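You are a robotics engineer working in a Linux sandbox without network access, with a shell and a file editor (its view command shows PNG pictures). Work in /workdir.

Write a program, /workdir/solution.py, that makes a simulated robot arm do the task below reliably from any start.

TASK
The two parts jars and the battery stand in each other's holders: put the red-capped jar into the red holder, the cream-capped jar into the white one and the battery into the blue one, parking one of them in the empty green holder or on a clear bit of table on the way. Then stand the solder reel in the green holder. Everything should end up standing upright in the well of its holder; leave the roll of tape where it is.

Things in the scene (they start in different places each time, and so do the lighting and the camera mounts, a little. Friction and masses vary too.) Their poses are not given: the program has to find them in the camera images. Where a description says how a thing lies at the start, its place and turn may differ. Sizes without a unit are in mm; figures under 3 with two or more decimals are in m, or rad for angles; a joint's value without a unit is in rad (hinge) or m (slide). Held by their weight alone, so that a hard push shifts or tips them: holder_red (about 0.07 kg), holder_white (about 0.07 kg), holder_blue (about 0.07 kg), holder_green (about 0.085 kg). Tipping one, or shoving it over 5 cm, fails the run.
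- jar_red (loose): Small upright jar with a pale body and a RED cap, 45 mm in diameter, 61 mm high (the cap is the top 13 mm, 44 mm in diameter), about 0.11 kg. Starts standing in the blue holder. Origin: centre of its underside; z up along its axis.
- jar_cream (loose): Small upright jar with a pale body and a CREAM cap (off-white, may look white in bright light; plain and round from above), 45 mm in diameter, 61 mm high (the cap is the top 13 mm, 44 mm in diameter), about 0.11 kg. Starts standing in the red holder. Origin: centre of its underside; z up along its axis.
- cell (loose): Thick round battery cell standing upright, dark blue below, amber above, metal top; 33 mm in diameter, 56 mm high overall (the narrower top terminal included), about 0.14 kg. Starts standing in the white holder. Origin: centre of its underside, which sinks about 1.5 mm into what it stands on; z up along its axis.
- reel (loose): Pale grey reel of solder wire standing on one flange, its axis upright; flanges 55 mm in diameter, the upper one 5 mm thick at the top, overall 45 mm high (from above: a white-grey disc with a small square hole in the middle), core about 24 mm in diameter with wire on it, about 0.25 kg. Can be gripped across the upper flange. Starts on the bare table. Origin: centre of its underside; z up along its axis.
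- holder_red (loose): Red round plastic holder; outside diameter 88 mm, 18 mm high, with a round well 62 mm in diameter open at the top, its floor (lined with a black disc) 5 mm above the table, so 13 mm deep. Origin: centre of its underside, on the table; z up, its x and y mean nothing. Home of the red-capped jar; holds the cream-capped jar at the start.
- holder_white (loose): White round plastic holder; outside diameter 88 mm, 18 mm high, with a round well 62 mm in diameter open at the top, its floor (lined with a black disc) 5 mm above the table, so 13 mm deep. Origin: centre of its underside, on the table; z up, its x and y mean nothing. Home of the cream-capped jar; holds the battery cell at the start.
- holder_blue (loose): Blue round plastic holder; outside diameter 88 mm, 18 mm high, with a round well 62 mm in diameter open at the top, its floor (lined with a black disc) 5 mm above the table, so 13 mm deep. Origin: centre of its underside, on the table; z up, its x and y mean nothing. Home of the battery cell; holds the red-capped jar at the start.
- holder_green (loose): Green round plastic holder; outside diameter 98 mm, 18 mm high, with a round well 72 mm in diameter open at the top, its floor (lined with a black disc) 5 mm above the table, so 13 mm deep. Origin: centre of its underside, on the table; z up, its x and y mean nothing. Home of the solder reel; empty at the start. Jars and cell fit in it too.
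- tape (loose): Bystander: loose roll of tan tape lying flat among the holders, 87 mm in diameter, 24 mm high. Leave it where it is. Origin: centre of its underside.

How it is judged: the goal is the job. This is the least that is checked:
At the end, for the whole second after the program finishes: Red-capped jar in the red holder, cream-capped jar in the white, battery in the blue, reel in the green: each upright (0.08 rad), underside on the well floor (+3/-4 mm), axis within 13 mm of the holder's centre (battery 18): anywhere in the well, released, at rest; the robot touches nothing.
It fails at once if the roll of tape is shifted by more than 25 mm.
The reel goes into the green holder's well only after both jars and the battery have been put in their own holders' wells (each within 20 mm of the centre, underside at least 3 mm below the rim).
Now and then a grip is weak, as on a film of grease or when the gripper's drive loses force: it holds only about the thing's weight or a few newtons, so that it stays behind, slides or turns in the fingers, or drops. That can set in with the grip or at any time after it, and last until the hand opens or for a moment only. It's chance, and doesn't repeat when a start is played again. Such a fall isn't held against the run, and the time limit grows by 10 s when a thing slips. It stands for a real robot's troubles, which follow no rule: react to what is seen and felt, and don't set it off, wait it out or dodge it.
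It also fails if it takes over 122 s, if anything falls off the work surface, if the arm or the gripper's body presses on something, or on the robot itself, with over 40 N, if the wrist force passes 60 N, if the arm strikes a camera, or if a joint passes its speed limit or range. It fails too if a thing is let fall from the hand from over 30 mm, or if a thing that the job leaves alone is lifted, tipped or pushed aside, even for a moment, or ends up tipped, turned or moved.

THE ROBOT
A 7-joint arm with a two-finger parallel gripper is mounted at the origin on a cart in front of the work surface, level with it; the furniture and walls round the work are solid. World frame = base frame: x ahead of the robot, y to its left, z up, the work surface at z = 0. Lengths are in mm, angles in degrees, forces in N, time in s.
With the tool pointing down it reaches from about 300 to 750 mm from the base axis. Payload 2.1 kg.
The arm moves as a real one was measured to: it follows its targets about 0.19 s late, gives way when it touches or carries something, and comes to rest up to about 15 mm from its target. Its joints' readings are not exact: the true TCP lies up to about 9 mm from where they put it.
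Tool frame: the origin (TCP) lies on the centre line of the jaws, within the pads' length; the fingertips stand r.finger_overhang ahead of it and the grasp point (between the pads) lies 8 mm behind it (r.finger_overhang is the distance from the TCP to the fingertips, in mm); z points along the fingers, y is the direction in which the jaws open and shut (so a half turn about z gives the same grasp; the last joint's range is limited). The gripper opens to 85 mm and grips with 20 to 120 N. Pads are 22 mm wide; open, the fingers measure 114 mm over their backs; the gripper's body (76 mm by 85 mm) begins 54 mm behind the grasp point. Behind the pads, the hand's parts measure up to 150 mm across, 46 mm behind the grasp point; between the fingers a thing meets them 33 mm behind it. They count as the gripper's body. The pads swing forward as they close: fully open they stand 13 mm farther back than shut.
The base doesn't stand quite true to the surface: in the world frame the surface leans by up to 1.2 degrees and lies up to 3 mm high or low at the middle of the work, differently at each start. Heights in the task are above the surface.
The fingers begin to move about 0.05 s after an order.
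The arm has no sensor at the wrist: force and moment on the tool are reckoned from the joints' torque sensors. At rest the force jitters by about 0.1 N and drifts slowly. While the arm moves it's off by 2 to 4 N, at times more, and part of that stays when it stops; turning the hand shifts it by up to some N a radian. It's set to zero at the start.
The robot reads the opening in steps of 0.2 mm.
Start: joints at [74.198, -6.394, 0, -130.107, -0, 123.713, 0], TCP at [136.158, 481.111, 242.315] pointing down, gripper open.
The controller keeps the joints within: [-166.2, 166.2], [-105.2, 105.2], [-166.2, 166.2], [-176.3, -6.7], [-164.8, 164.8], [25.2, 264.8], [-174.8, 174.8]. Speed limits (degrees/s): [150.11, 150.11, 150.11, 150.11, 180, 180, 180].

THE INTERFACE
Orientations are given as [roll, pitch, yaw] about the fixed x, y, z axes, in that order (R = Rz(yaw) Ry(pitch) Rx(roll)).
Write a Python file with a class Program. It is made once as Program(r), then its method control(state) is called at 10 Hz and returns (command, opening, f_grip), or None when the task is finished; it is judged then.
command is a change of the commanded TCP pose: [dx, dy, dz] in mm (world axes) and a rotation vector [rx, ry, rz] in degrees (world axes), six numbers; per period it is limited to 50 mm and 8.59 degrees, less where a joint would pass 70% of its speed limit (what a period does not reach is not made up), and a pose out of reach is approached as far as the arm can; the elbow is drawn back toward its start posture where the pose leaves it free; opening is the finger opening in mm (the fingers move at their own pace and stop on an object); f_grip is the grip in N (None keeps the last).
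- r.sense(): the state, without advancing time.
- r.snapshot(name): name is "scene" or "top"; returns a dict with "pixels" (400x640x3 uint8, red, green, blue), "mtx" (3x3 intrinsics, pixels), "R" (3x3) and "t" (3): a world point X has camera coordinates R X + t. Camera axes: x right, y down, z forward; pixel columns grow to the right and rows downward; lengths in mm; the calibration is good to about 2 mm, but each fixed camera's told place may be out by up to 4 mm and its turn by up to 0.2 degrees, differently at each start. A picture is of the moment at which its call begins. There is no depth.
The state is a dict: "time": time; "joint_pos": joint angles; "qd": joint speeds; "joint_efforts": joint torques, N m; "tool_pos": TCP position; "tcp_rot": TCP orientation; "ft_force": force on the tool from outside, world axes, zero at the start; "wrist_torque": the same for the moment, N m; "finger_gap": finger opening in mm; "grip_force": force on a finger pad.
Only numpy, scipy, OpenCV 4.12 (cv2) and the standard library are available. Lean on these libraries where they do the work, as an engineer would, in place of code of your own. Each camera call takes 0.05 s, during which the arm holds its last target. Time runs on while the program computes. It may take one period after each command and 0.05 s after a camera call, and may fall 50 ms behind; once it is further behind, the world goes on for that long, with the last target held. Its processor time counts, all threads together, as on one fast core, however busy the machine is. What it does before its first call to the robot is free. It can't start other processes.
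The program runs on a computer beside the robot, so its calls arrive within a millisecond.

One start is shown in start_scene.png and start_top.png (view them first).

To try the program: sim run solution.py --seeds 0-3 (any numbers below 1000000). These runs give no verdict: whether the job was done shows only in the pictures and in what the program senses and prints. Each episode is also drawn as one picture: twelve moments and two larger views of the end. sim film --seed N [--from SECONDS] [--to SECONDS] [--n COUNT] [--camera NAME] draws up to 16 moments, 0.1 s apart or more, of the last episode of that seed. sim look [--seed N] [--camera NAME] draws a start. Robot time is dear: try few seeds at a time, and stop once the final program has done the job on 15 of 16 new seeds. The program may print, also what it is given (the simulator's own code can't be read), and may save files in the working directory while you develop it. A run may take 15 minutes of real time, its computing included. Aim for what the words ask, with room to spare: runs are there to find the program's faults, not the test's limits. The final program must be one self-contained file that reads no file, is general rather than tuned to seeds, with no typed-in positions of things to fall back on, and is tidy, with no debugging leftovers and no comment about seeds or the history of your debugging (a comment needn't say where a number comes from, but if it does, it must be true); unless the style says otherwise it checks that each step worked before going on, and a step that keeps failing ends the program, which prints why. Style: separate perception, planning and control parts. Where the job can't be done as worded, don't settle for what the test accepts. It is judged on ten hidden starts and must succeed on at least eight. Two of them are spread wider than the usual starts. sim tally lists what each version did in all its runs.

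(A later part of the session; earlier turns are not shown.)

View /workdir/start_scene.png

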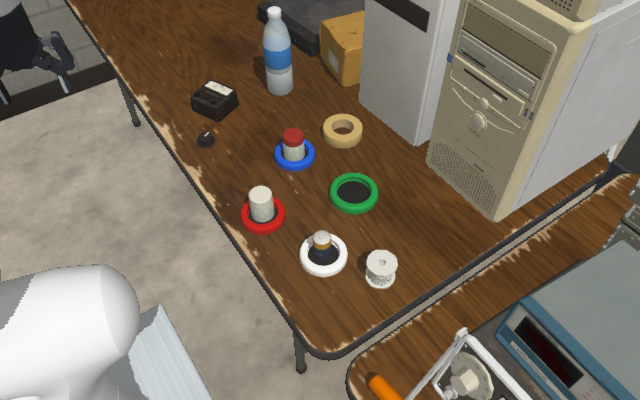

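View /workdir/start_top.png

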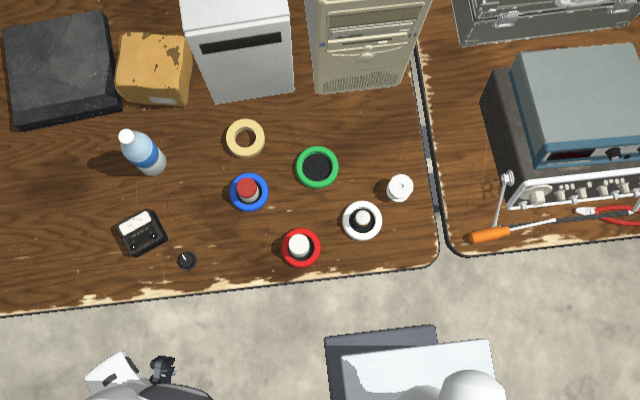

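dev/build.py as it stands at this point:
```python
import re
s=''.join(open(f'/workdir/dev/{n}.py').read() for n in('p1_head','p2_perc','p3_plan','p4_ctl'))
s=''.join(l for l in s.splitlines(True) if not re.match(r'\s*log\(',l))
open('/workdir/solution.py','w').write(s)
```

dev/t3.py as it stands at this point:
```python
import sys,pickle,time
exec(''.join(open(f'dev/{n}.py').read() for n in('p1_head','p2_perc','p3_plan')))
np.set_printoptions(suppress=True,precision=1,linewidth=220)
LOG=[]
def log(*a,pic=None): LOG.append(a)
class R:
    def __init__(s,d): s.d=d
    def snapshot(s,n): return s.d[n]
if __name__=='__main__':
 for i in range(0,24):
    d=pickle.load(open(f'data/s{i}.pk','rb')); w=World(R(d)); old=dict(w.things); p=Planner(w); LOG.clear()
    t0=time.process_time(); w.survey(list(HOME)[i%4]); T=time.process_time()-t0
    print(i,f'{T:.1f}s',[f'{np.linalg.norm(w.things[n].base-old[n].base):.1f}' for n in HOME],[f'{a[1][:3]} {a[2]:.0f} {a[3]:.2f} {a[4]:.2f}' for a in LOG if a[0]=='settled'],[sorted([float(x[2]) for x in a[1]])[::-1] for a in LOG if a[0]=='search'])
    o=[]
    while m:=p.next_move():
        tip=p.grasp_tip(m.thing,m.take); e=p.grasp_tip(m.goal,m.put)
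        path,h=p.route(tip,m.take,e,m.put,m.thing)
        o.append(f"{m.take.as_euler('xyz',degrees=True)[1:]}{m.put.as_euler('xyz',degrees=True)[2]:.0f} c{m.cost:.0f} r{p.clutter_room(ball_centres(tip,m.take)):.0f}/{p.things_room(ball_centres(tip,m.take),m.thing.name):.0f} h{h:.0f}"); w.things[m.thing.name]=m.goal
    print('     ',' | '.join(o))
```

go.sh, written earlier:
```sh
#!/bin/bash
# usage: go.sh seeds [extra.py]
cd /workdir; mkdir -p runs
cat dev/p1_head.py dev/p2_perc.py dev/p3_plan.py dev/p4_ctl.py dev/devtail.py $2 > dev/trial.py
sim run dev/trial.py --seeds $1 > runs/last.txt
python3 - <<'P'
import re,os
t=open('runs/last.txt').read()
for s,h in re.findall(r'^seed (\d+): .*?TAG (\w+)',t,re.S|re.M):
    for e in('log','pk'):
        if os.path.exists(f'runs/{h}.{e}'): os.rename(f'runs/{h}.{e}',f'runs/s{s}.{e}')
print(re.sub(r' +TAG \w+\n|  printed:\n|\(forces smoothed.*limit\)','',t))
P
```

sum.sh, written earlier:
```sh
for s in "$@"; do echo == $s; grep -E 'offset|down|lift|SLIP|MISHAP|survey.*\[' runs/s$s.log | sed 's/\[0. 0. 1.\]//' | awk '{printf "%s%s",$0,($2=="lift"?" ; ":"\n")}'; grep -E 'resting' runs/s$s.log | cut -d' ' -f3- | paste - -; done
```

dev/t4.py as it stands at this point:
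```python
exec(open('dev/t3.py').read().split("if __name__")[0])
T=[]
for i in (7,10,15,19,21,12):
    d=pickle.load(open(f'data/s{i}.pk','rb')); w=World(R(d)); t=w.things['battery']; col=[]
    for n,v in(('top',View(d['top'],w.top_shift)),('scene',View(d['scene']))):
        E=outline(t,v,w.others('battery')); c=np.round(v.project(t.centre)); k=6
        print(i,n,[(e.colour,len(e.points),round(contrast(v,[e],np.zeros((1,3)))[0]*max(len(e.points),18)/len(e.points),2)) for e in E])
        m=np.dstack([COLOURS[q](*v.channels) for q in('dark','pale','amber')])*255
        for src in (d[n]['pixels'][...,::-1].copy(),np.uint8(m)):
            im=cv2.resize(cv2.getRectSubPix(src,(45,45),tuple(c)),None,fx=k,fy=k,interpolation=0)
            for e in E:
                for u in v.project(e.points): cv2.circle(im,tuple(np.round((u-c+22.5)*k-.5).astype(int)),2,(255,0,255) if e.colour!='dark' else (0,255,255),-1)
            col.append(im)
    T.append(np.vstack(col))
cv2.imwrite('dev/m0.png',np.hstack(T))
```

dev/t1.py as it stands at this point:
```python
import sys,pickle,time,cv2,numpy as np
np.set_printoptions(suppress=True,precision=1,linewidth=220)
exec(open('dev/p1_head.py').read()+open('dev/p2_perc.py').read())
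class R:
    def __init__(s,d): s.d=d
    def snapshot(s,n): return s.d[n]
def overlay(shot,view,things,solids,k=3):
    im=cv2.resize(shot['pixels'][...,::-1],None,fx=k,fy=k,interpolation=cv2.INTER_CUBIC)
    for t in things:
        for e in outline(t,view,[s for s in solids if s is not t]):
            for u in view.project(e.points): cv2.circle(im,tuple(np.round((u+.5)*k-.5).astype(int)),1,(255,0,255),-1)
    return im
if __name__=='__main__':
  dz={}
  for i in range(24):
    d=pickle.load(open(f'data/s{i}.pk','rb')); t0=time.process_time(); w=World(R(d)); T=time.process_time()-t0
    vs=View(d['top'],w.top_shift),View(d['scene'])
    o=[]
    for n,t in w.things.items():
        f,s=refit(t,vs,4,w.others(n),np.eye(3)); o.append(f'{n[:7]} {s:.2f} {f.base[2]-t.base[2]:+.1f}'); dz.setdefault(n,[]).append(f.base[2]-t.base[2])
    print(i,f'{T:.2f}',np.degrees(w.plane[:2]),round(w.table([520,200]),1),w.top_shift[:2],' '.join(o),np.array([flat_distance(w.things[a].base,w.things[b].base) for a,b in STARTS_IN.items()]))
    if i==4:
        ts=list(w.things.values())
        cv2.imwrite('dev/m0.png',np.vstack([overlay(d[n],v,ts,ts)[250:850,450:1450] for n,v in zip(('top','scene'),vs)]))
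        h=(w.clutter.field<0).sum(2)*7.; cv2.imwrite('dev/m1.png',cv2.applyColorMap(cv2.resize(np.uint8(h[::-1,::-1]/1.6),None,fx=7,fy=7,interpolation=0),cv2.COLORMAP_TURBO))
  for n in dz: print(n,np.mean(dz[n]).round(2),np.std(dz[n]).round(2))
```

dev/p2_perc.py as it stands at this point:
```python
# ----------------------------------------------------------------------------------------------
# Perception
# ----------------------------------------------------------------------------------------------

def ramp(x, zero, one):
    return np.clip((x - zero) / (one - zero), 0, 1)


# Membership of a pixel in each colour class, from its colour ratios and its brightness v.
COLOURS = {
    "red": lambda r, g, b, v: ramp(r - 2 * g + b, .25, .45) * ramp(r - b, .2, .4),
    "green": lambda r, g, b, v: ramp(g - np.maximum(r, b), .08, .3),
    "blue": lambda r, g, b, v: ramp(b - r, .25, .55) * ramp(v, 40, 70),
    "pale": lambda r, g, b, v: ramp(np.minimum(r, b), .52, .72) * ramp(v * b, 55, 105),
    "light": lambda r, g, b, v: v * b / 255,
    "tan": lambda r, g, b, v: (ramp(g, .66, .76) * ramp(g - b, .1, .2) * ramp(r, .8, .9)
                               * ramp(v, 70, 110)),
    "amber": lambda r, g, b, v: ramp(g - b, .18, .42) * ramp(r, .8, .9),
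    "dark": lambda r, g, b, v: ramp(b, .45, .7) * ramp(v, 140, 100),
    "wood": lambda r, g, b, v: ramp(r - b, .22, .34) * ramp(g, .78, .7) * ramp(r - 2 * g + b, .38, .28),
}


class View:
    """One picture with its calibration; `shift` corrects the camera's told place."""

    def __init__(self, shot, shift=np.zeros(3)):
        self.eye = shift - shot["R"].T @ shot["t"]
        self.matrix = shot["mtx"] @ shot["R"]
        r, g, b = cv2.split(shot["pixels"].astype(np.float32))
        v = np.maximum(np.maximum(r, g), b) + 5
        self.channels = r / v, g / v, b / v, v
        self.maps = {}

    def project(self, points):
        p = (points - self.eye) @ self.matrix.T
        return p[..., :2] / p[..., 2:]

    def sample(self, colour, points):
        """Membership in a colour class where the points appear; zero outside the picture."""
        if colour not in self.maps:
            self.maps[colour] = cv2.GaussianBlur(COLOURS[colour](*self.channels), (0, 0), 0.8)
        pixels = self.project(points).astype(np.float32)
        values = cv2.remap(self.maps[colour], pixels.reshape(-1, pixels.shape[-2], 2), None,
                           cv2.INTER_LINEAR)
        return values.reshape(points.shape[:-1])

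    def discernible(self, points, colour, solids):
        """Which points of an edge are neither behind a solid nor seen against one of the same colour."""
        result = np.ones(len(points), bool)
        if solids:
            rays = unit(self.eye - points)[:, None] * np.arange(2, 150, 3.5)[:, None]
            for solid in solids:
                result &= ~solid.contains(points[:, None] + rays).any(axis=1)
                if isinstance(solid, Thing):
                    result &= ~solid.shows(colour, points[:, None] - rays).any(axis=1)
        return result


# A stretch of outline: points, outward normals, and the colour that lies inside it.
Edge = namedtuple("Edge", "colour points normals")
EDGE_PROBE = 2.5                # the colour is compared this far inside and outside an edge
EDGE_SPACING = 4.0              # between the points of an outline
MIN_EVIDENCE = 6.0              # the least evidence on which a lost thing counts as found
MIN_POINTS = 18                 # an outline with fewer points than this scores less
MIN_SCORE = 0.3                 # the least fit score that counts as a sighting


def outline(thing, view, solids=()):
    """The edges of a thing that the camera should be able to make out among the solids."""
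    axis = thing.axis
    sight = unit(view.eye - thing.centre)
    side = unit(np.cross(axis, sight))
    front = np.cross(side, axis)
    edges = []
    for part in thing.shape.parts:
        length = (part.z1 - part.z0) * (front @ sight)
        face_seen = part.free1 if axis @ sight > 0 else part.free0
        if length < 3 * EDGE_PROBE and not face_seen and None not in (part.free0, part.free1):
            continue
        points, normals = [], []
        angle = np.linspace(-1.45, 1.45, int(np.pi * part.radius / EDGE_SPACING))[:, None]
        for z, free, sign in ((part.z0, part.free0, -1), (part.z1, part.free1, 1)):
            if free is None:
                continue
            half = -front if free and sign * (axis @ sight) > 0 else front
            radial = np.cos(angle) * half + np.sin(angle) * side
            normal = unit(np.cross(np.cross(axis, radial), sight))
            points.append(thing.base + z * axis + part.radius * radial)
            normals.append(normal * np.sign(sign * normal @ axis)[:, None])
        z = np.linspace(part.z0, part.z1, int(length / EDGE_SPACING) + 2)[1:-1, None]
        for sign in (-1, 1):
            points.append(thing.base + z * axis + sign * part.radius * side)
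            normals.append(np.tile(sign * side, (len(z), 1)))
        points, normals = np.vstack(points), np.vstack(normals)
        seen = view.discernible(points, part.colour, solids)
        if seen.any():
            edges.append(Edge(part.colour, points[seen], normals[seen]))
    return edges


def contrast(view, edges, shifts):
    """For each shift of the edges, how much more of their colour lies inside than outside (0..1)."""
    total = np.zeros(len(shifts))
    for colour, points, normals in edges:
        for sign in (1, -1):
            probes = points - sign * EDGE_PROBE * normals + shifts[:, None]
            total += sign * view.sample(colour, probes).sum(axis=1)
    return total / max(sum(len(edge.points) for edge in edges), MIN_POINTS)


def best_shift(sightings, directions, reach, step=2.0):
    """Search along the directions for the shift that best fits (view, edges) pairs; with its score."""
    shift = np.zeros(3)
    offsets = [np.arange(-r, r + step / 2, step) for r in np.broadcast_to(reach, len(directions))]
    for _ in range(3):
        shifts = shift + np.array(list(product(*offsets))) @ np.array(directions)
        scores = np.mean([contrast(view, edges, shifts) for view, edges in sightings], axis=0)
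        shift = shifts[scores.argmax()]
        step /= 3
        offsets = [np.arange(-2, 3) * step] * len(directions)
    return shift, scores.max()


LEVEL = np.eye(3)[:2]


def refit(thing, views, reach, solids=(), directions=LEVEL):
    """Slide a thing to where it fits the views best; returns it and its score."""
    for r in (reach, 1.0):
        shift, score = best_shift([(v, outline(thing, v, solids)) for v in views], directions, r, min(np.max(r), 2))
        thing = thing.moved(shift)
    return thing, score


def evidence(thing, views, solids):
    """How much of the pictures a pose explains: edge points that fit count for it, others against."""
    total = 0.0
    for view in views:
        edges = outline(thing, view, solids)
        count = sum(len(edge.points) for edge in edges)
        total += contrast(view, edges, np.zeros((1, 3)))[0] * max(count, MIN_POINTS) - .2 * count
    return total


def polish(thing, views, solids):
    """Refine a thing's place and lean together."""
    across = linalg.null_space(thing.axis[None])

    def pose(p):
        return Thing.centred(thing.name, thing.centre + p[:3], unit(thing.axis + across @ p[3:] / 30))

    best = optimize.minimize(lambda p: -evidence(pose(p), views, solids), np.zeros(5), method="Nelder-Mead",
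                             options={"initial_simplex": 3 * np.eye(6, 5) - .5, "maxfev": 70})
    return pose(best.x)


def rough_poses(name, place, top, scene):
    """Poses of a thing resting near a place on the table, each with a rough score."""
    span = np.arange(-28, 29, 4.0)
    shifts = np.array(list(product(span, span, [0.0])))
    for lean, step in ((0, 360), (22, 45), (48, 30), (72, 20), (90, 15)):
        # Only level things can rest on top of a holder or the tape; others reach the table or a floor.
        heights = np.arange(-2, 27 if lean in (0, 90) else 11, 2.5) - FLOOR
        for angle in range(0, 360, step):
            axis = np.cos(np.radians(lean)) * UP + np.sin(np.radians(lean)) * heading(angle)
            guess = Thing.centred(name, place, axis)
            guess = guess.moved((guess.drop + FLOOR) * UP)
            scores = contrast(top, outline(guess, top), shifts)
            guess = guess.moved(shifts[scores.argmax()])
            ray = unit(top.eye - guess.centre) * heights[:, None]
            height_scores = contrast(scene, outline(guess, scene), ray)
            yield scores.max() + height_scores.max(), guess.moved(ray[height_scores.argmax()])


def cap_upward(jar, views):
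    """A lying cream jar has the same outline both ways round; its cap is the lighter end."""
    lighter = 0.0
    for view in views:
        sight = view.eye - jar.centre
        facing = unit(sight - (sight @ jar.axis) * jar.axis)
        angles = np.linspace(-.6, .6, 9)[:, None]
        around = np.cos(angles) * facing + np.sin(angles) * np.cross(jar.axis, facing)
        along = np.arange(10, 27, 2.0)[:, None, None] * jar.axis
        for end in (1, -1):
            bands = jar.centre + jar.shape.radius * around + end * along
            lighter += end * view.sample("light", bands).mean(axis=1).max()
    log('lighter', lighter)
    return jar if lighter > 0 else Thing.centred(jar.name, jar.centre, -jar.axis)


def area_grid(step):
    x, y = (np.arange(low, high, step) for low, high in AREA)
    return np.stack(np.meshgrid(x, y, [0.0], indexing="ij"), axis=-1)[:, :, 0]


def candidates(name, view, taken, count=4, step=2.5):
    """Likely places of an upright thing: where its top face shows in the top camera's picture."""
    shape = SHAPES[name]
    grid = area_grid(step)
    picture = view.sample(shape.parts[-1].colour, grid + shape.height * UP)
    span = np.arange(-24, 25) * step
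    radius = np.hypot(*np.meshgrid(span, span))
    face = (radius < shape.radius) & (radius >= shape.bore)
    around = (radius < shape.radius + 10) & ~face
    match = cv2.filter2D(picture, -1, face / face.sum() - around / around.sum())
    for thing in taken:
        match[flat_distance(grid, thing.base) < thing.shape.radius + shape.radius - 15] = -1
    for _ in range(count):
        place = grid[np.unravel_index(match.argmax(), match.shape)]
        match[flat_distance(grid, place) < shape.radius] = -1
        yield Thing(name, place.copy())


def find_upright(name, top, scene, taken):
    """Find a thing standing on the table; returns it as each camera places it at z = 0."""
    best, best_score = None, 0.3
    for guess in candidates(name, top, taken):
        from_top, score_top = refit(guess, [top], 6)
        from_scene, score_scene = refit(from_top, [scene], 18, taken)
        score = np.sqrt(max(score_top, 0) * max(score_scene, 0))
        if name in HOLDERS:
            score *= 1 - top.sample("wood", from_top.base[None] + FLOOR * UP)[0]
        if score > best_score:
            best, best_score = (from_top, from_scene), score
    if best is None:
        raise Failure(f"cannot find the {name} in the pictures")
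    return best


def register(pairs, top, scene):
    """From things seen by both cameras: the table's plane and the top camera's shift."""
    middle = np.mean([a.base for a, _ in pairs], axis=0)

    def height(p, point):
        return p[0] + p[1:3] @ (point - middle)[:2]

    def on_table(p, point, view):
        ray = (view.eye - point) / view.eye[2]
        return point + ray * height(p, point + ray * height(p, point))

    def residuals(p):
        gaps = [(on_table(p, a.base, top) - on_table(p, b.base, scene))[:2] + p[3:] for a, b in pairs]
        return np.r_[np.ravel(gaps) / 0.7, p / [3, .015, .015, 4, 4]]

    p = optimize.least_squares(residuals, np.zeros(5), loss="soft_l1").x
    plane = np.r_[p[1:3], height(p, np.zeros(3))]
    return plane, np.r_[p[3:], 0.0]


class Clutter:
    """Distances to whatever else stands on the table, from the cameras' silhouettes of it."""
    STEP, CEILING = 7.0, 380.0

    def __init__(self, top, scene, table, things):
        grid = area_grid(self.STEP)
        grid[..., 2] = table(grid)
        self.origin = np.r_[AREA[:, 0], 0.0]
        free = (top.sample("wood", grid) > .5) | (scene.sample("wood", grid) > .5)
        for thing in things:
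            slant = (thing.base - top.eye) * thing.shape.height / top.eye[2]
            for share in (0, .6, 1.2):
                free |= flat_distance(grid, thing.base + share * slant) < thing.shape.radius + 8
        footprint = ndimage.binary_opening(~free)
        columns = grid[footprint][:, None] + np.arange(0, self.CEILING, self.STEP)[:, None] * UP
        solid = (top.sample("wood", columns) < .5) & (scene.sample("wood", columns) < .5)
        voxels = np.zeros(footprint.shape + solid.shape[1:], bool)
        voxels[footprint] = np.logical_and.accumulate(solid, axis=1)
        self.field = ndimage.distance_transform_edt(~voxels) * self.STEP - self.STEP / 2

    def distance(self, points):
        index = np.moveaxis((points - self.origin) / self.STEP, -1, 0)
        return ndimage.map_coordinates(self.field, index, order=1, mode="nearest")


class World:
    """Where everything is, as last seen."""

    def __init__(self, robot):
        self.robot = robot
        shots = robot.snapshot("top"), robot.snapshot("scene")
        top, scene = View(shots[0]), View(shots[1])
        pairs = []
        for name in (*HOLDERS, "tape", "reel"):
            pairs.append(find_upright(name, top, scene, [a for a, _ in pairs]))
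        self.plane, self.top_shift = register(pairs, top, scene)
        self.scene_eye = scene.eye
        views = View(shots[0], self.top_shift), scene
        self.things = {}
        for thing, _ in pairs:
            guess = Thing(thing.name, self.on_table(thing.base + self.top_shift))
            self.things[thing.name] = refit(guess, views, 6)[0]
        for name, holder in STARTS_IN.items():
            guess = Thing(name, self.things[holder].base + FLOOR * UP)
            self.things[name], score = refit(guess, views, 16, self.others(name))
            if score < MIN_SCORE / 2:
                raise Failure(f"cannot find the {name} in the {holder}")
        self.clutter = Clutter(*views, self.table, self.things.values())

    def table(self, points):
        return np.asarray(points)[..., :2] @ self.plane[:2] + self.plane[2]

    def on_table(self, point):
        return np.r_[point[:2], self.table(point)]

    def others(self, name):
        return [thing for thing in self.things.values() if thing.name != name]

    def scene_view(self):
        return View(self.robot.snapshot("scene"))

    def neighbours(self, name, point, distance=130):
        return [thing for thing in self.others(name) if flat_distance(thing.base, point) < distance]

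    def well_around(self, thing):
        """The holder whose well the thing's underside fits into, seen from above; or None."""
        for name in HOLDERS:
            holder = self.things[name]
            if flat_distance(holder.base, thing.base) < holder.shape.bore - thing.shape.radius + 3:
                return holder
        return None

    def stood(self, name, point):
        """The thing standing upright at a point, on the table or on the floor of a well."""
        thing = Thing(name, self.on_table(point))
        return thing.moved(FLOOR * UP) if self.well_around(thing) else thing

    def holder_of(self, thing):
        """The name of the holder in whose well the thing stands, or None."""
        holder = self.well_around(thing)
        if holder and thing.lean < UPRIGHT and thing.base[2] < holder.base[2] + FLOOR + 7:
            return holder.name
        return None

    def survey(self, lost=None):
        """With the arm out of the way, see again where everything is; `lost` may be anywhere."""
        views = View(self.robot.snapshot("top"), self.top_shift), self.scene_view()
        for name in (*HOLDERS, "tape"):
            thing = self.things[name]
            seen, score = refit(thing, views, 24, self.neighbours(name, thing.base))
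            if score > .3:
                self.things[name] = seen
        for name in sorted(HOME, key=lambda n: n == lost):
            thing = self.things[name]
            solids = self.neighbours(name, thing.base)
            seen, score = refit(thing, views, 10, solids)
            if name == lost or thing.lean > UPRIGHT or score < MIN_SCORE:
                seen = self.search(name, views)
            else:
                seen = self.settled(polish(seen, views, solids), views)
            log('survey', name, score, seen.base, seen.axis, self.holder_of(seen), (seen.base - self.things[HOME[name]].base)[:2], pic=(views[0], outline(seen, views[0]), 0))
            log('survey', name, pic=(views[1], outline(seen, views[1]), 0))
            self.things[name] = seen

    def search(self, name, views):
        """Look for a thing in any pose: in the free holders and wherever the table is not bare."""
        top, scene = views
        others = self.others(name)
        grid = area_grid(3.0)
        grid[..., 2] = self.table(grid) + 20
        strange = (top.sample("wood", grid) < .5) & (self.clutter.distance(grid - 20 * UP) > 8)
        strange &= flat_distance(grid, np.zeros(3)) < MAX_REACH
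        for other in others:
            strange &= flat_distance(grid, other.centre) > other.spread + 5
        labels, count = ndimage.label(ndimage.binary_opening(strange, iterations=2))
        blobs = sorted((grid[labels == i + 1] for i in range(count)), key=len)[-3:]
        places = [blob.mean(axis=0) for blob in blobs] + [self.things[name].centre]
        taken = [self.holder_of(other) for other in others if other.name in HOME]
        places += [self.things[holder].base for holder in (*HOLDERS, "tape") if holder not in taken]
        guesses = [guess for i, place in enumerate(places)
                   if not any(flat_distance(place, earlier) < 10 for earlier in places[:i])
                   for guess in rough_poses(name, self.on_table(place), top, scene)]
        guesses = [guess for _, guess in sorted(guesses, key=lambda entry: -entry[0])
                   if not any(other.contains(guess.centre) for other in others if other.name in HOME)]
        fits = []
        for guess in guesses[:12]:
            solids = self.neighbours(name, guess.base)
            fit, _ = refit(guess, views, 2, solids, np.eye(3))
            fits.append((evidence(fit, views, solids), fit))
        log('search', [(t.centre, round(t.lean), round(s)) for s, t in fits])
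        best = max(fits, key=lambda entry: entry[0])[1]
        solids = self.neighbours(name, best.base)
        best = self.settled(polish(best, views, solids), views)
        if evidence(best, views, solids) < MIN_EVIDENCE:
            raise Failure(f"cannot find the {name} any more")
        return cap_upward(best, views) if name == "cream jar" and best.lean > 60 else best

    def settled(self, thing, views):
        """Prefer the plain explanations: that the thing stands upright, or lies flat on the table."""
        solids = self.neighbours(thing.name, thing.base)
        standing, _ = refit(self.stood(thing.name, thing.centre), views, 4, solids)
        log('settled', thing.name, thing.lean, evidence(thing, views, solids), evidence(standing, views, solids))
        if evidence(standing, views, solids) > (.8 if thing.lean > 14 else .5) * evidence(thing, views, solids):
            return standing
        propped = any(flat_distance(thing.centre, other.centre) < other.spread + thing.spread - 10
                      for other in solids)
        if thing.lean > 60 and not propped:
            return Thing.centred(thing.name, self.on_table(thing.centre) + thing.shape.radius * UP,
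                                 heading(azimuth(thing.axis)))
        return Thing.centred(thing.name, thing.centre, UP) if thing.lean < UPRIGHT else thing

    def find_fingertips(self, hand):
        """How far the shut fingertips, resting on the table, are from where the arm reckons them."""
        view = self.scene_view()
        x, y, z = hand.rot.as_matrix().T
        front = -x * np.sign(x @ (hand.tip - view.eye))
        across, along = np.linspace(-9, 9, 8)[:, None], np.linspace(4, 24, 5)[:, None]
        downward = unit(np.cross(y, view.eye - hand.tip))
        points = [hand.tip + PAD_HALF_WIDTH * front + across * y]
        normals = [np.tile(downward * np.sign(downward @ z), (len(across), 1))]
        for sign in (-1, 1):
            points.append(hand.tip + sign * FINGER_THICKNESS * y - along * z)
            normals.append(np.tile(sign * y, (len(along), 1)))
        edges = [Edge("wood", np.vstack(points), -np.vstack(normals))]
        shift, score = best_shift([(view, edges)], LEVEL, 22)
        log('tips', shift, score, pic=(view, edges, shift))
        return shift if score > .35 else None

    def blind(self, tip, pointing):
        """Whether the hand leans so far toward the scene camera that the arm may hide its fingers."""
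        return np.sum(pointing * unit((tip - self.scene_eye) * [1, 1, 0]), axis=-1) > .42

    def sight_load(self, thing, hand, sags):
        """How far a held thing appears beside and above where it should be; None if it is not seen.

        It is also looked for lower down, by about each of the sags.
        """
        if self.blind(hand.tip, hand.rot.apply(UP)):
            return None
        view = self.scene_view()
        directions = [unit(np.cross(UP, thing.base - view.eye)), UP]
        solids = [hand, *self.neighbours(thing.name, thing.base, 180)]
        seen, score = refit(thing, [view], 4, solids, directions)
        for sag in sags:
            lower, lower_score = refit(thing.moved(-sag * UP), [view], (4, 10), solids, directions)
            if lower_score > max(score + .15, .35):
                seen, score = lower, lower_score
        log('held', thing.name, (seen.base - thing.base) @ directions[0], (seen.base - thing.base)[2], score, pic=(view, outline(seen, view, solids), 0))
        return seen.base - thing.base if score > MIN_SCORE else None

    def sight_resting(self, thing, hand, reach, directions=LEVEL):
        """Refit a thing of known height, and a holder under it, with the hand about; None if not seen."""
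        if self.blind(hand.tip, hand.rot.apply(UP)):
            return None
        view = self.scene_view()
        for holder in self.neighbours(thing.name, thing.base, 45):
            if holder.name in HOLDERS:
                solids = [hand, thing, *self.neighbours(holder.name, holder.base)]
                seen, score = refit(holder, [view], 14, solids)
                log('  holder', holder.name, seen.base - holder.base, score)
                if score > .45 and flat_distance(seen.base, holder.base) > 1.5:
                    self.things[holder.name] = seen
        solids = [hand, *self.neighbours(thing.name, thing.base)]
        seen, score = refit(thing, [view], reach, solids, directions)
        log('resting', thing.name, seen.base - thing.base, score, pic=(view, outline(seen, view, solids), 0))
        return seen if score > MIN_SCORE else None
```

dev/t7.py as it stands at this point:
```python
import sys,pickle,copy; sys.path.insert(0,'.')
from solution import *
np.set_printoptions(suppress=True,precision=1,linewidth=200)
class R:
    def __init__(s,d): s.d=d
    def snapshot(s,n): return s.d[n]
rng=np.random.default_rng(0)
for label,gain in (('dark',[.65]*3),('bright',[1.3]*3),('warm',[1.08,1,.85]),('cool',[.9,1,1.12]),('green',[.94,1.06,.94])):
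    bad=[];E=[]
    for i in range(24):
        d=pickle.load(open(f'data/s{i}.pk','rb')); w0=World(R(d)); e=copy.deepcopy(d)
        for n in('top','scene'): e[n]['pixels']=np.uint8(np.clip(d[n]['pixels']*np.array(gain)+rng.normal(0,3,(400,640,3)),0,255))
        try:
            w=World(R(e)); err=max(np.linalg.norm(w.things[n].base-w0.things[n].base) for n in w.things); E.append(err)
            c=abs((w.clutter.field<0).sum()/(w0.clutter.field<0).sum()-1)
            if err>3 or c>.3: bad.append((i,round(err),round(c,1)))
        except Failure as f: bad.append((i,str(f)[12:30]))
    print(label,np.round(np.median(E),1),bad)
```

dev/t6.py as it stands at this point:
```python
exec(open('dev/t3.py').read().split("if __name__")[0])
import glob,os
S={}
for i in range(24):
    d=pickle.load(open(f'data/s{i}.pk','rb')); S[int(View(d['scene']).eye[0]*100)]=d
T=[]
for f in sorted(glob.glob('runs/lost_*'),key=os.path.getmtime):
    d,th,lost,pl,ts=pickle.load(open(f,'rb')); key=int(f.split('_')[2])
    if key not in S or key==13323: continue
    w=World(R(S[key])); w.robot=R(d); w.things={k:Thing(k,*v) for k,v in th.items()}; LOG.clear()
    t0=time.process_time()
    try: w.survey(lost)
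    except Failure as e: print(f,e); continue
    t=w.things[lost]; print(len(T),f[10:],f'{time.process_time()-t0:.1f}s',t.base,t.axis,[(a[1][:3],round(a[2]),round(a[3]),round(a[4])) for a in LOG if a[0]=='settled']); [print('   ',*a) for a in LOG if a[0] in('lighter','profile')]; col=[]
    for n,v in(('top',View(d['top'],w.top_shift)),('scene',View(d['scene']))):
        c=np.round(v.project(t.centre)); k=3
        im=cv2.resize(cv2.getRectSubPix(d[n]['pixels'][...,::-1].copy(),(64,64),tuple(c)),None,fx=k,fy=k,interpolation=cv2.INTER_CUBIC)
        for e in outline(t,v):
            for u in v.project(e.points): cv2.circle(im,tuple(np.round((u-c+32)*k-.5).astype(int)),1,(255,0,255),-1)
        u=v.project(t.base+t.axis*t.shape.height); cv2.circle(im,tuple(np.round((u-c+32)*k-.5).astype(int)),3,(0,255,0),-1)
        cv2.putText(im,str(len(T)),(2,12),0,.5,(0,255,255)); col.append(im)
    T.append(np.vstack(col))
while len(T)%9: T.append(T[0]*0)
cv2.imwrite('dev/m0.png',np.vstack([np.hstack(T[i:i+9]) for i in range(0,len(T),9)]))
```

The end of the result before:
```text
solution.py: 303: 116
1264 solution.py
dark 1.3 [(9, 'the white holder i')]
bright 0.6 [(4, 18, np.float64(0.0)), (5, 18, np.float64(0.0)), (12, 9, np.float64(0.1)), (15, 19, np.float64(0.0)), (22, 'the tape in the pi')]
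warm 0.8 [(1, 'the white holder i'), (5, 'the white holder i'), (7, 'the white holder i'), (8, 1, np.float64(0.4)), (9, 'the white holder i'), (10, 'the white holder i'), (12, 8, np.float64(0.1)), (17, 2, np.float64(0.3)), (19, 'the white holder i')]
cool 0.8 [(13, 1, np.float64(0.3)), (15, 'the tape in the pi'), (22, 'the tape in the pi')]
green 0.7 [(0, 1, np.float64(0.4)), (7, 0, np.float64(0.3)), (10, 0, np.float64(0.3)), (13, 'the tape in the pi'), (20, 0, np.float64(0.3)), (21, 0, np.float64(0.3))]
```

```bash
cd /workdir; grep -n "^class \|^def \|    def " solution.py | awk '{print $NF,$2,$3}' | wc -l; grep -n "def " solution.py | sed 's/.*def \([a-z_]*\).*/\1/' | sort | uniq -d; python3 - <<'E'
import pickle,numpy as np,cv2
np.set_printoptions(suppress=True,precision=2,linewidth=200)
for i in range(24):
    d=pickle.load(open(f'data/s{i}.pk','rb')); o=[]
    for n in('top','scene'):
        p=d[n]['pixels'][::2,::2].reshape(-1,3).astype(float); hi=p.max(1); m=(p.min(1)>.6*hi)&(hi>70)&(hi<245); c=np.median(p[m]/p[m][:,1:2],0)
        o.append(np.r_[c[[0,2]],np.median(p[:,0]),p.mean()])
    print(i,*o)
E
```

```text
125
__init__
contains
on_table
survey
0 [  1.06   0.88 133.   126.22] [  1.08   0.87 131.   115.91]
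1 [  1.09   0.83 124.   119.15] [  1.13   0.8  135.   117.59]
2 [  1.07   0.87 128.   124.58] [  1.09   0.86 124.   113.58]
3 [  1.06   0.9  131.   124.62] [  1.08   0.87 113.   101.5 ]
4 [  1.02   0.94 138.   123.29] [  1.06   0.92 128.   113.16]
5 [  1.02   0.95 142.   123.47] [  1.07   0.91 133.   112.94]
6 [  1.04   0.94 124.   115.38] [  1.07   0.92 126.   114.04]
7 [  1.03   0.92 119.   111.3 ] [  1.06   0.88 124.   113.05]
8 [  1.01   0.93 147.   126.73] [  1.09   0.86 138.   116.58]
9 [  1.03   0.93 122.   114.97] [  1.05   0.9  110.   104.18]
10 [  1.09   0.87 139.   127.98] [  1.13   0.83 148.   120.78]
11 [  1.07   0.88 123.   121.23] [  1.11   0.86 120.   104.57]
12 [  1.03   0.91 127.   121.17] [  1.05   0.88 107.   102.32]
13 [  1.05   0.89 136.   128.94] [  1.08   0.88 117.   106.2 ]
14 [  1.07   0.87 144.   131.21] [  1.09   0.85 131.   110.79]
15 [  1.03   0.93 141.   125.06] [  1.05   0.93 124.   109.67]
16 [  1.02   0.93 127.   117.5 ] [  1.06   0.92 119.   109.16]
17 [  1.02   0.83 123.   115.07] [  1.12   0.8  132.   112.74]
18 [  1.07   0.86 129.   120.52] [  1.13   0.84 132.   114.31]
19 [  1.05   0.88 129.   122.74] [  1.1    0.84 116.    99.84]
20 [  1.06   0.88 126.   114.01] [  1.08   0.86 139.   122.18]
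21 [  1.03   0.9  125.   120.04] [  1.07   0.87 120.   111.67]
22 [  1.03   0.95 147.   129.4 ] [  1.06   0.91 123.   107.93]
23 [  1.1    0.84 124.   113.58] [  1.12   0.82 139.   119.35]
```

```bash
cd /workdir; python3 - <<'E'
s=open('dev/p2_perc.py').read()
s=s.replace('''class View:
    """One picture with its calibration; `shift` corrects the camera's told place."""

    def __init__(self, shot, shift=np.zeros(3)):''','''USUAL_GREY, USUAL_BRIGHTNESS = np.array([1.06, 1.0, .89]), 117.0    # the light that the classes assume


def colour_gain(shot):
    """Gains that bring a picture's greys and its brightness to those of the usual light."""
    pixels = shot["pixels"][::2, ::2].reshape(-1, 3).astype(float)
    gain = np.full(3, USUAL_BRIGHTNESS / pixels.mean())
    for _ in range(2):
        scaled = pixels * gain
        greys = scaled[(scaled.min(axis=1) > .6 * scaled.max(axis=1)) & (scaled[:, 1] > 70)
                       & (pixels.max(axis=1) < 250)]
        gain *= USUAL_GREY / np.median(greys / greys[:, 1:2], axis=0)
    return gain


class View:
    """One picture with its calibration; `shift` corrects the camera's told place."""

    def __init__(self, shot, gain, shift=np.zeros(3)):''')
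s=s.replace('cv2.split(shot["pixels"].astype(np.float32))','cv2.split(shot["pixels"] * gain.astype(np.float32))')
s=s.replace('''    "tan": lambda r, g, b, v: (ramp(g, .66, .76) * ramp(g - b, .1, .2) * ramp(r, .8, .9)
                               * ramp(v, 70, 110)),''','''    "tan": lambda r, g, b, v: ramp(g, .68, .78) * ramp(r, .8, .9) * ramp(v, 80, 120),''')
s=s.replace('''            score *= 1 - top.sample("wood", from_top.base[None] + FLOOR * UP)[0]''','''            middle = np.array([18 * heading(angle) for angle in range(0, 360, 30)])
            score *= 1 - .7 * top.sample("wood", from_top.base + middle).mean()     # the tape shows wood there''')
s=s.replace('''        top, scene = View(shots[0]), View(shots[1])
''','''        self.top_gain, self.scene_gain = map(colour_gain, shots)
        top, scene = View(shots[0], self.top_gain), View(shots[1], self.scene_gain)
''').replace("View(shots[0], self.top_shift)","View(shots[0], self.top_gain, self.top_shift)").replace('View(self.robot.snapshot("scene"))','View(self.robot.snapshot("scene"), self.scene_gain)').replace('View(self.robot.snapshot("top"), self.top_shift)','View(self.robot.snapshot("top"), self.top_gain, self.top_shift)')
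s=s.replace('''        shift, score = best_shift([(v, outline(thing, v, solids)) for v in views], directions, r, min(np.max(r), 2))
''','''        sightings = [(view, outline(thing, view, solids)) for view in views]
        shift, score = best_shift(sightings, directions, r, step=min(np.max(r), 2))
''')
open('dev/p2_perc.py','w').write(s)
E
sed -i "s/err=max(\(.*\) for n in w.things); E/err,who=max((\1,n) for n in w.things); E/; s/(i,round(err),round(c,1))/(i,who,round(err),round(float(c),1))/" dev/t7.py
sed -i "s/View(d\['scene'\]).eye/View(d['scene'],np.ones(3)).eye/; s/View(d\['top'\],w.top_shift)/View(d['top'],w.top_gain,w.top_shift)/; s/View(d\['scene'\]))/View(d['scene'],w.scene_gain))/" dev/t6.py
python3 dev/build.py; export OMP_NUM_THREADS=1 OPENBLAS_NUM_THREADS=1; python3 dev/t7.py & python3 dev/t6.py | cut -c1-80 > dev/t6.out & python3 dev/t3.py | grep -v '|' | cut -c1-120 > dev/t3.out; wait; cat dev/t6.out dev/t3.out
```

```text
dark 0.4 []
bright 0.3 []
warm 0.3 []
cool 0.3 []
green 0.4 []
0 cre_12333_34.pk 1.0s [586.6 279.2   5.3] [0. 0. 1.] [('red', 2, 65, 63), ('bat
1 cre_12849_19.pk 1.1s [630.9  79.7   6.3] [0. 0. 1.] [('red', 1, 71, 68), ('bat
2 cre_11806_19.pk 1.0s [632.3  22.9   5.1] [0. 0. 1.] [('red', 1, 75, 75), ('bat
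3 bat_12072_28.pk 1.5s [579.3 336.4  15.6] [ 0.2 -1.   0. ] [('red', 1, 67, 67),
4 bat_12072_88.pk 1.4s [453.1 343.9  15.7] [0.4 0.9 0.4] [('red', 2, 57, 54), ('
5 bat_12072_110.pk 1.5s [437.  350.   15.5] [0.4 0.8 0.4] [('red', 1, 57, 52), (
6 cre_11806_20.pk 1.0s [634.6  26.1   5.1] [0. 0. 1.] [('red', 2, 75, 74), ('bat
7 cre_11806_38.pk 1.4s [533.8   1.7  14. ] [0.7 0.7 0.3] [('red', 2, 75, 74), ('
    lighter 0.16665721
8 red_10535_30.pk 1.6s [576.1 343.9  22.1] [-0.9  0.4  0. ] [('cre', 3, 54, 53),
9 bat_12072_30.pk 1.9s [576.1 137.4  13.6] [-0.2 -1.   0. ] [('red', 1, 67, 67),
10 red_10535_88.pk 1.4s [448.6 125.9   5.3] [0. 0. 1.] [('cre', 4, 24, 22), ('ba
11 cre_11806_94.pk 1.1s [560.6 154.4  23.7] [ 0.5  0.9 -0. ] [('red', 2, 58, 56)
    lighter -0.132963
12 cre_11806_114.pk 1.2s [563.5 159.6  23.8] [ 0.5  0.8 -0. ] [('red', 2, 58, 56
    lighter -0.13167799
13 bat_12072_91.pk 1.4s [446.6 346.3   3.2] [0. 0. 1.] [('red', 2, 56, 53), ('cr
14 bat_11658_18.pk 1.4s [461.1 395.1  16.2] [0.4 0.9 0.2] [('red', 2, 73, 60), (
15 cre_13677_30.pk 1.4s [585.1 386.7  41.7] [ 0.4  0.9 -0. ] [('red', 3, 64, 61)
    lighter -0.10659653
16 cre_13677_42.pk 1.3s [584.1 390.   40.1] [0.5 0.8 0. ] [('red', 4, 64, 61), (
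    lighter 0.10982162
17 red_11658_53.pk 2.3s [583.1 103.    7.9] [0. 0. 1.] [('cre', 2, 27, 25), ('ba
18 cre_13677_69.pk 1.4s [547.8 381.1  51.8] [0.9 0.5 0. ] [('red', 4, 64, 61), (
    lighter 0.06959051
19 cre_13677_89.pk 1.6s [454.1 251.1   3.1] [0. 0. 1.] [('red', 4, 64, 61), ('ba
20 bat_11658_78.pk 1.9s [491.8 173.6  17.6] [0.5 0.9 0. ] [('red', 2, 56, 55), (
21 bat_11297_73.pk 1.7s [471.5 238.1  -1.9] [0. 0. 1.] [('red', 2, 49, 48), ('cr
22 bat_11658_102.pk 1.4s [416.   93.1   5.6] [0. 0. 1.] [('red', 2, 56, 55), ('c
0 1.6s ['0.1', '0.2', '0.2', '0.1'] ['cre 2 53.65 51.64', 'bat 2 24.27 23.86', 'ree 1 50.47 50.03', 'red 1 66.95 65.98']
1 1.3s ['0.1', '0.1', '0.1', '0.1'] ['red 1 72.50 67.60', 'bat 1 21.94 20.14', 'ree 1 53.59 53.29', 'cre 2 54.50 52.06']
2 1.5s ['0.1', '0.2', '0.1', '0.0'] ['red 2 69.27 65.24', 'cre 2 47.74 42.84', 'ree 1 52.21 52.07', 'bat 1 25.33 24.78']
3 1.2s ['0.2', '0.1', '0.1', '0.1'] ['red 1 68.04 66.25', 'cre 1 51.63 50.37', 'bat 2 24.55 24.36', 'ree 1 51.70 51.56']
4 1.2s ['0.1', '0.1', '0.1', '0.1'] ['cre 0 45.07 44.75', 'bat 2 24.65 24.41', 'ree 1 49.26 49.18', 'red 0 60.28 59.94']
5 1.1s ['0.1', '0.1', '0.1', '0.1'] ['red 1 61.99 61.90', 'bat 1 23.40 22.48', 'ree 1 50.48 50.11', 'cre 1 46.24 45.92']
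6 1.6s ['0.1', '0.1', '0.2', '0.2'] ['red 2 70.53 69.51', 'cre 2 48.71 43.72', 'ree 1 48.33 48.15', 'bat 2 21.79 21.99']
7 1.1s ['0.1', '0.1', '0.1', '0.1'] ['red 1 63.08 56.54', 'cre 1 49.85 49.15', 'bat 2 24.11 23.53', 'ree 1 52.97 52.81']
8 1.5s ['0.1', '0.0', '0.0', '0.1'] ['cre 1 47.10 45.93', 'bat 1 26.66 25.62', 'ree 1 48.10 47.69', 'red 3 70.38 68.60']
9 0.9s ['0.1', '0.1', '0.5', '0.2'] ['red 1 63.99 60.76', 'bat 3 25.39 24.10', 'ree 1 52.77 52.49', 'cre 1 45.36 45.16']
10 1.3s ['0.1', '0.1', '0.2', '0.1'] ['red 3 68.45 65.65', 'cre 3 53.07 49.79', 'ree 2 53.30 52.99', 'bat 0 23.00 22.79'
11 1.0s ['0.0', '0.0', '0.1', '0.1'] ['red 1 76.13 75.53', 'cre 0 51.12 51.06', 'bat 3 27.08 26.03', 'ree 0 52.34 52.02'
12 1.6s ['0.1', '0.1', '0.2', '0.2'] ['cre 1 48.61 48.21', 'bat 1 26.27 26.44', 'ree 1 51.33 51.02', 'red 2 66.33 65.10'
13 1.0s ['0.2', '0.1', '0.1', '0.1'] ['red 3 74.89 72.12', 'bat 2 27.16 26.07', 'ree 2 49.46 49.07', 'cre 4 54.05 52.02'
14 1.6s ['0.1', '0.0', '0.1', '0.0'] ['red 2 74.81 69.73', 'cre 1 51.96 48.51', 'ree 1 52.38 51.72', 'bat 1 22.14 19.65'
15 1.0s ['0.1', '0.2', '0.1', '0.0'] ['red 0 68.56 68.27', 'cre 0 48.83 47.87', 'bat 2 24.17 23.61', 'ree 1 52.80 52.66'
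16 1.3s ['0.2', '0.2', '0.1', '0.2'] ['cre 1 45.09 42.81', 'bat 1 25.10 24.24', 'ree 1 49.43 49.17', 'red 2 64.32 62.68'
17 1.0s ['0.1', '0.1', '0.1', '0.2'] ['red 1 70.98 68.34', 'bat 1 26.35 26.33', 'ree 2 51.95 51.55', 'cre 1 52.84 50.61'
18 1.6s ['0.1', '0.1', '0.2', '0.1'] ['red 1 75.52 74.58', 'cre 1 53.10 49.18', 'ree 1 53.88 53.74', 'bat 2 25.88 25.55'
19 1.2s ['0.1', '0.2', '0.1', '0.0'] ['red 1 67.44 66.26', 'cre 1 53.12 52.93', 'bat 1 25.18 25.05', 'ree 1 52.07 51.85'
20 1.7s ['0.1', '0.0', '0.1', '0.2'] ['cre 3 54.09 52.83', 'bat 4 24.54 24.15', 'ree 2 53.46 52.26', 'red 3 77.16 71.43'
21 1.4s ['0.1', '0.1', '0.2', '0.1'] ['red 4 63.84 61.47', 'bat 2 24.25 23.93', 'ree 2 48.65 48.08', 'cre 3 42.79 40.82'
22 1.5s ['0.1', '0.2', '0.1', '0.2'] ['red 0 63.96 62.48', 'cre 1 49.73 48.15', 'ree 1 49.47 49.25', 'bat 1 23.83 23.65'
23 0.9s ['0.2', '0.1', '0.1', '0.2'] ['red 1 73.29 59.86', 'cre 3 54.81 52.94', 'bat 1 28.98 27.02', 'ree 1 48.45 48.41'
```

```bash
cd /workdir; python3 - <<'E'
s=open('dev/p2_perc.py').read()
a=s.index("        propped = any(");b=s.index("        return Thing.centred(thing.name, thing.centre, UP) if")
s=s[:a]+'''        if thing.lean > 60:
            flat = Thing.centred(thing.name, self.on_table(thing.centre) + thing.shape.radius * UP,
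                                 heading(azimuth(thing.axis)))
            flat, _ = refit(flat, views, 4, solids)
            if evidence(flat, views, solids) > .8 * fitted:
                return flat
'''+s[b:]
s=s.replace("        if evidence(standing, views, solids) > (.8 if thing.lean > 14 else .5) * evidence(thing, views, solids):","        fitted = evidence(thing, views, solids)\n        if evidence(standing, views, solids) > (.8 if thing.lean > 14 else .5) * fitted:")
open('dev/p2_perc.py','w').write(s)
E
python3 dev/build.py; export OMP_NUM_THREADS=1 OPENBLAS_NUM_THREADS=1; python3 dev/t6.py | cut -c1-70 | grep -v '0. 0. 1.'; dev/go.sh 100-105; bash dev/sum.sh 100 101 102 103 104 105
```

```text
3 bat_12072_28.pk 1.6s [579.4 335.3  15.6] [ 0.2 -1.   0. ] [('red', 1
4 bat_12072_88.pk 1.4s [453.1 343.9  15.7] [0.4 0.9 0.4] [('red', 2, 5
5 bat_12072_110.pk 1.5s [437.  350.   15.5] [0.4 0.8 0.4] [('red', 1, 
7 cre_11806_38.pk 1.5s [532.7   0.3  21.9] [0.7 0.7 0. ] [('red', 2, 7
    lighter 0.14243585
8 red_10535_30.pk 1.6s [576.1 343.9  22.1] [-0.9  0.4  0. ] [('cre', 3
9 bat_12072_30.pk 2.1s [576.  136.7  13.6] [-0.2 -1.   0. ] [('red', 1
11 cre_11806_94.pk 1.2s [561.5 154.7  23.7] [ 0.5  0.9 -0. ] [('red', 
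    lighter -0.13267177
12 cre_11806_114.pk 1.2s [564.3 160.   23.8] [ 0.5  0.8 -0. ] [('red',
    lighter -0.12983948
14 bat_11658_18.pk 1.5s [461.1 395.1  16.2] [0.4 0.9 0.2] [('red', 2, 
15 cre_13677_30.pk 1.4s [585.1 386.7  41.7] [ 0.4  0.9 -0. ] [('red', 
    lighter -0.10659653
16 cre_13677_42.pk 1.4s [584.1 390.   40.1] [0.5 0.8 0. ] [('red', 4, 
    lighter 0.10982162
18 cre_13677_69.pk 1.3s [547.8 381.1  51.8] [0.9 0.5 0. ] [('red', 4, 
    lighter 0.06959051
20 bat_11658_78.pk 1.9s [491.6 173.5  17.6] [0.5 0.9 0. ] [('red', 2, 
seed 100: ran (89.43 s, 0.97 s of it while the program computed)
  peaks : {'wrist_N': 8.29, 'joint_speed': 0.41}
    42.2 s: the grip on the red jar is slack; putting it down.
    Done: everything stands in its holder.
seed 101: ran (84.66 s, 1.01 s of it while the program computed)
  peaks : {'wrist_N': 7.85, 'joint_speed': 0.28}
    12.2 s: the grip on the battery is slack; putting it down.
    Done: everything stands in its holder.
seed 102: ran (83.88 s, 0.98 s of it while the program computed)
  peaks : {'wrist_N': 10.26, 'joint_speed': 0.28}
    25.3 s: the grip on the cream jar is slack; putting it down.
    Done: everything stands in its holder.
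seed 103: ran (75.75 s, 1.0 s of it while the program computed)
  peaks : {'wrist_N': 7.6, 'joint_speed': 0.3}
    Done: everything stands in its holder.
seed 104: ran (83.26 s, 1.16 s of it while the program computed)
  peaks : {'wrist_N': 13.02, 'joint_speed': 0.35}
    52.8 s: the grip on the battery is slack; putting it down.
    Done: everything stands in its holder.
seed 105: ran (84.52 s, 0.82 s of it while the program computed)
  peaks : {'wrist_N': 7.25, 'joint_speed': 0.28}
    11.5 s: the grip on the battery is slack; putting it down.
    Done: everything stands in its holder.
seed 100 drawn, picture: /workdir/pics/film_59_100.png
seed 101 drawn, picture: /workdir/pics/film_59_101.png
seed 102 drawn, picture: /workdir/pics/film_59_102.png
seed 103 drawn, picture: /workdir/pics/film_59_103.png
seed 104 drawn, picture: /workdir/pics/film_59_104.png
seed 105 drawn, picture: /workdir/pics/film_59_105.png
6 run

== 100
6.9 offset [536.  156.    1.3] [0.9 6.  2.7]
17.7 lift 2.11 ; 19.6 down True [ 0.7  0.5 -0.9] [-1.7  0.1  5.4] 0.00
30.8 lift -4.44 ; 32.3 down True [ 0.   0.3 -2. ] [-3.1 -1.7 11.6] 0.00
42.2 SLIP the grip on the red jar is slack
45.1 down True [ 1.5 -0.5  1.2] [-1.7  1.2  4.3] 0.00
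55.1 lift 2.44 ; 56.9 down True [1.1 0.5 0.6] [-2.4  0.4  5. ] 0.00
66.7 lift 0.78 ; 68.6 down True [0.5 0.4 0.3] [-2.2 -0.3  5.3] 0.00
81.5 lift -3.22 ; 83.4 down True [ 1.   0.6 -2.5] [-1.9  0.6  2.7] 0.00
87.5 survey red jar 0.54 [541.   49.9   6.1]  red holder [2.8 0.8]
87.5 survey cream jar 0.54 [431.  148.7   7.9]  white holder [1.8 0.8]
87.5 survey battery 0.69 [632.7 335.7   4.9]  blue holder [0.9 1.1]
87.5 survey reel 0.77 [491.4 255.7   7. ]  green holder [ 1.  -1.5]
battery [ 0.6 -0.3  0. ] 0.33	battery [1. 0. 0.] 0.67
cream jar [ 0.3 -0.3  0. ] 0.44	cream jar [1.3 0.9 0. ] 0.60
red jar [-1.8  1.3  0. ] 0.61	red jar [3.7 0.3 0. ] 0.66
red jar [ 0.1 -0.1  0. ] 0.63	red jar [2.4 1.  0. ] 0.63
battery [-0.7  0.4  0. ] 0.73	battery [1.7 1.3 0. ] 0.60
reel [ 0.1 -0.   0. ] 0.74	reel [ 1.1 -1.3  0. ] 0.82
== 101
6.8 offset [584. 156.   0.] [-1.3 11.3  1.2]
12.2 SLIP the grip on the battery is slack
13.4 down False [-1.8 -0.8 -7.5] [1.8 1.3 2.2] 0.00
23.4 lift -1.11 ; 25.1 down True [ 0.6  0.9 -0.4] [-1.4  0.4  4.9] 0.00
37.0 lift 3.33 ; 38.7 down True [ 1.   0.5 -0.5] [-0.5  1.4  3.5] 0.00
49.8 lift -1.00 ; 51.5 down True [ 0.9  0.6 -0.6] [-0.9  0.4  5.7] 0.00
62.8 lift 2.22 ; 64.5 down True [0.6 0.1 0.5] [-0.5  1.   4.1] 0.00
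76.9 lift -5.33 ; 78.6 down True [ 1.   0.8 -1.5] [-1.   0.1  3. ] 0.00
82.7 survey red jar 0.59 [592.3 261.7   3.6]  red holder [1.9 0.5]
82.7 survey cream jar 0.61 [519.9  51.1   5.7]  white holder [2.  1.1]
82.7 survey battery 0.72 [648.8  78.9   6.9]  blue holder [2.9 3.5]
82.7 survey reel 0.79 [470.7 303.3   1.6]  green holder [-0.   0.2]
battery [ 1.4 -1.4  0. ] 0.31	battery [-0.9  1.8  0. ] 0.61
battery [ 1.4 -1.4  0. ] 0.26	battery [0.2 0.3 0. ] 0.66
cream jar [0. 0. 0.] 0.44	cream jar [1.7 1.1 0. ] 0.69
red jar [ 0.8 -2.2  0. ] 0.58	red jar [1.6 0.3 0. ] 0.60
battery [-0.3  0.2  0. ] 0.32	battery [2.8 3.9 0. ] 0.64
reel [ 1.1 -0.6  0. ] 0.76	reel [-0.2 -0.3  0. ] 0.79
== 102
7.2 offset [568.   28.   -5.8] [-0.7  8.2 -1.3]
16.8 lift -2.22 ; 18.5 down True [ 0.7  0.1 -0.1] [-2.1  0.3  4.5] 0.00
25.3 SLIP the grip on the cream jar is slack
26.3 down False [-2.9 -1.3 -5.7] [0.5 0.  1.2] 0.00
37.0 lift -4.78 ; 38.6 down True [ 0.   0.1 -2.7] [-2.7 -0.   4.1] 0.00
49.4 lift 1.11 ; 50.7 down True [-0.  -0.1  2.1] [-1.3  1.2  5.2] 0.00
61.4 lift 0.89 ; 62.9 down True [ 1.  -0.2 -1.6] [-3.2 -0.8  3.5] 0.00
76.2 lift -3.78 ; 77.5 down True [0.9 0.4 6.6] [-1.   0.4  3.5] 0.00
82.0 survey red jar 0.60 [666.   77.6  -0. ]  red holder [3.2 1.4]
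82.0 survey cream jar 0.55 [568.3 165.5   1.7]  white holder [1.1 0.7]
82.0 survey battery 0.70 [490.3 251.    3.4]  blue holder [ 0.3 -2. ]
82.0 survey reel 0.80 [464.5  64.7  -0. ]  green holder [0.5 2.9]
battery [-1.1  0.9  0. ] 0.51	battery [1.7 2.7 0. ] 0.72
cream jar [ 0.1 -0.1  0. ] 0.28	cream jar [0.  0.7 0. ] 0.76
cream jar [ 0.1 -0.1  0. ] 0.31	cream jar [1.8 1.2 0. ] 0.55
red jar [-1.3  0.7  0. ] 0.62	red jar [3.  1.3 0. ] 0.62
battery [ 1.  -0.9  0. ] 0.33	battery [ 0.4 -1.1  0. ] 0.65
reel [-2.   1.6  0. ] 0.74	reel [0.8 3.6 0. ] 0.85
== 103
6.8 offset [584.  172.   -3.4] [-3.1  3.8 -0.7]
17.3 lift 1.00 ; 19.0 down True [ 1.3  1.  -0.4] [-2.1 -1.1  4. ] 0.00
28.5 lift -0.67 ; 30.0 down True [-0.1 -0.2 -0.6] [-4.4 -1.4  5.9] 0.00
41.6 lift -0.22 ; 43.3 down True [1.6 0.2 0.5] [-1.  -1.1  3.7] 0.00
54.4 lift 3.33 ; 56.1 down True [1.  0.6 0.5] [-2.1 -1.3  2.9] 0.00
67.8 lift -0.78 ; 69.5 down True [ 1.1  0.6 -0.2] [-1.1 -0.8  2. ] 0.00
73.7 survey red jar 0.61 [645.7  86.7   2.1]  red holder [-0.2  1. ]
73.7 survey cream jar 0.52 [656.9 269.2   1.6]  white holder [2.5 1.2]
73.7 survey battery 0.73 [516.4  69.7   1.6]  blue holder [1.1 1.7]
73.7 survey reel 0.79 [530.4 266.2   1. ]  green holder [1.4 0.3]
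battery [ 0.8 -1.1  0. ] 0.28	battery [1.6 1.  0. ] 0.69
cream jar [ 0.3 -0.5  0. ] 0.44	cream jar [3.1 2.7 0. ] 0.48
red jar [ 1.1 -1.1  0. ] 0.75	red jar [2.7 1.1 0. ] 0.64
battery [-0.6  0.4  0. ] 0.79	battery [1.7 1.  0. ] 0.67
reel [-5.2 -3.6  0. ] 0.78	reel [1.4 0.2 0. ] 0.80
== 104
5.5 offset [448.  116.   -0.3] [-3.1  4.2  1.1]
16.4 lift 1.78 ; 18.0 down True [ 0.7  0.  -0.3] [-4.6 -1.7 11.9] 0.00
31.2 lift -6.11 ; 32.8 down True [-0.   0.  -2.3] [-1.7 -0.4  3.7] 0.00
44.6 lift 3.56 ; 46.2 down True [ 0.3 -0.  -0.4] [-4.2  0.  16. ] 0.00
52.8 SLIP the grip on the battery is slack
53.8 down False [-3.2 -2.2 -5.9] [ 0.6 -0.8  1.5] 0.00
63.1 lift -0.33 ; 64.7 down True [ 0.8 -0.   0.2] [-0.3  0.2  3.8] 0.00
75.1 lift 4.00 ; 76.8 down True [0.3 0.7 1. ] [-1.5 -1.3  3.7] 0.00
81.2 survey red jar 0.66 [453.3  -9.2   4. ]  red holder [ 1.6 -0.5]
81.2 survey cream jar 0.58 [525.3 349.    5. ]  white holder [1.6 1.1]
81.2 survey battery 0.73 [598.9 251.    3.8]  blue holder [ 1.2 -0.2]
81.2 survey reel 0.80 [559.3 128.    3.6]  green holder [1.  0.8]
battery [-2.2  1.3  0. ] 0.57	battery [3.4 0.8 0. ] 0.67
cream jar [ 0.4 -0.4  0. ] 0.62	cream jar [1.8 1.  0. ] 0.53
red jar [-1.7  1.4  0. ] 0.78	red jar [ 1.6 -0.1  0. ] 0.68
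battery [-0.7  0.7  0. ] 0.83	battery [-0.4  0.1  0. ] 0.68
battery [-0.7  0.7  0. ] 0.79	battery [ 1.2 -0.1  0. ] 0.65
reel [ 0.2 -0.1  0. ] 0.77	reel [0.8 0.4 0. ] 0.81
== 105
6.6 offset [552.  236.    0.7] [-1.1 10.9 -1. ]
11.5 SLIP the grip on the battery is slack
12.6 down False [-3.4 -1.9 -6.5] [ 2.1 -1.4  1.7] 0.00
23.1 lift -2.67 ; 24.5 down True [0.  0.8 0.4] [-3.4 -2.3 18.5] 0.00
36.6 lift 0.67 ; 38.4 down True [ 1.6  0.3 -1. ] [ 1.5 -1.   3.9] 0.00
50.6 lift -2.78 ; 52.1 down True [1.2 0.8 0.9] [-0.5 -0.3  3.2] 0.00
62.9 lift 3.11 ; 64.8 down True [ 0.6 -0.  -1.4] [ 0.  -1.2  3.9] 0.00
76.8 lift -0.22 ; 78.2 down True [ 2.1 -0.3  2.6] [-0.4 -2.5  4.4] 0.00
82.7 survey red jar 0.63 [406.9 303.3   5.7]  red holder [3.3 1.6]
82.7 survey cream jar 0.57 [566.4 112.2   5.4]  white holder [4.2 1.3]
82.7 survey battery 0.69 [621.  333.4   5.9]  blue holder [-0.5 -1.2]
82.7 survey reel 0.81 [439.3  73.7   5.2]  green holder [2.6 2. ]
battery [ 2. -2.  0.] 0.57	battery [-0.4  1.2  0. ] 0.57
battery [ 1.9 -1.9  0. ] 0.53	battery [1.8 0.9 0. ] 0.65
cream jar [-1.3  0.6  0. ] 0.39	cream jar [3.3 0.8 0. ] 0.65
red jar [-1.1  0.8  0. ] 0.53	red jar [2.3 1.9 0. ] 0.62
battery [ 2.6 -1.9  0. ] 0.33	battery [-0.9 -1.   0. ] 0.52
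reel [ 1.1 -1.6  0. ] 0.54	reel [3.4 2.1 0. ] 0.84
```

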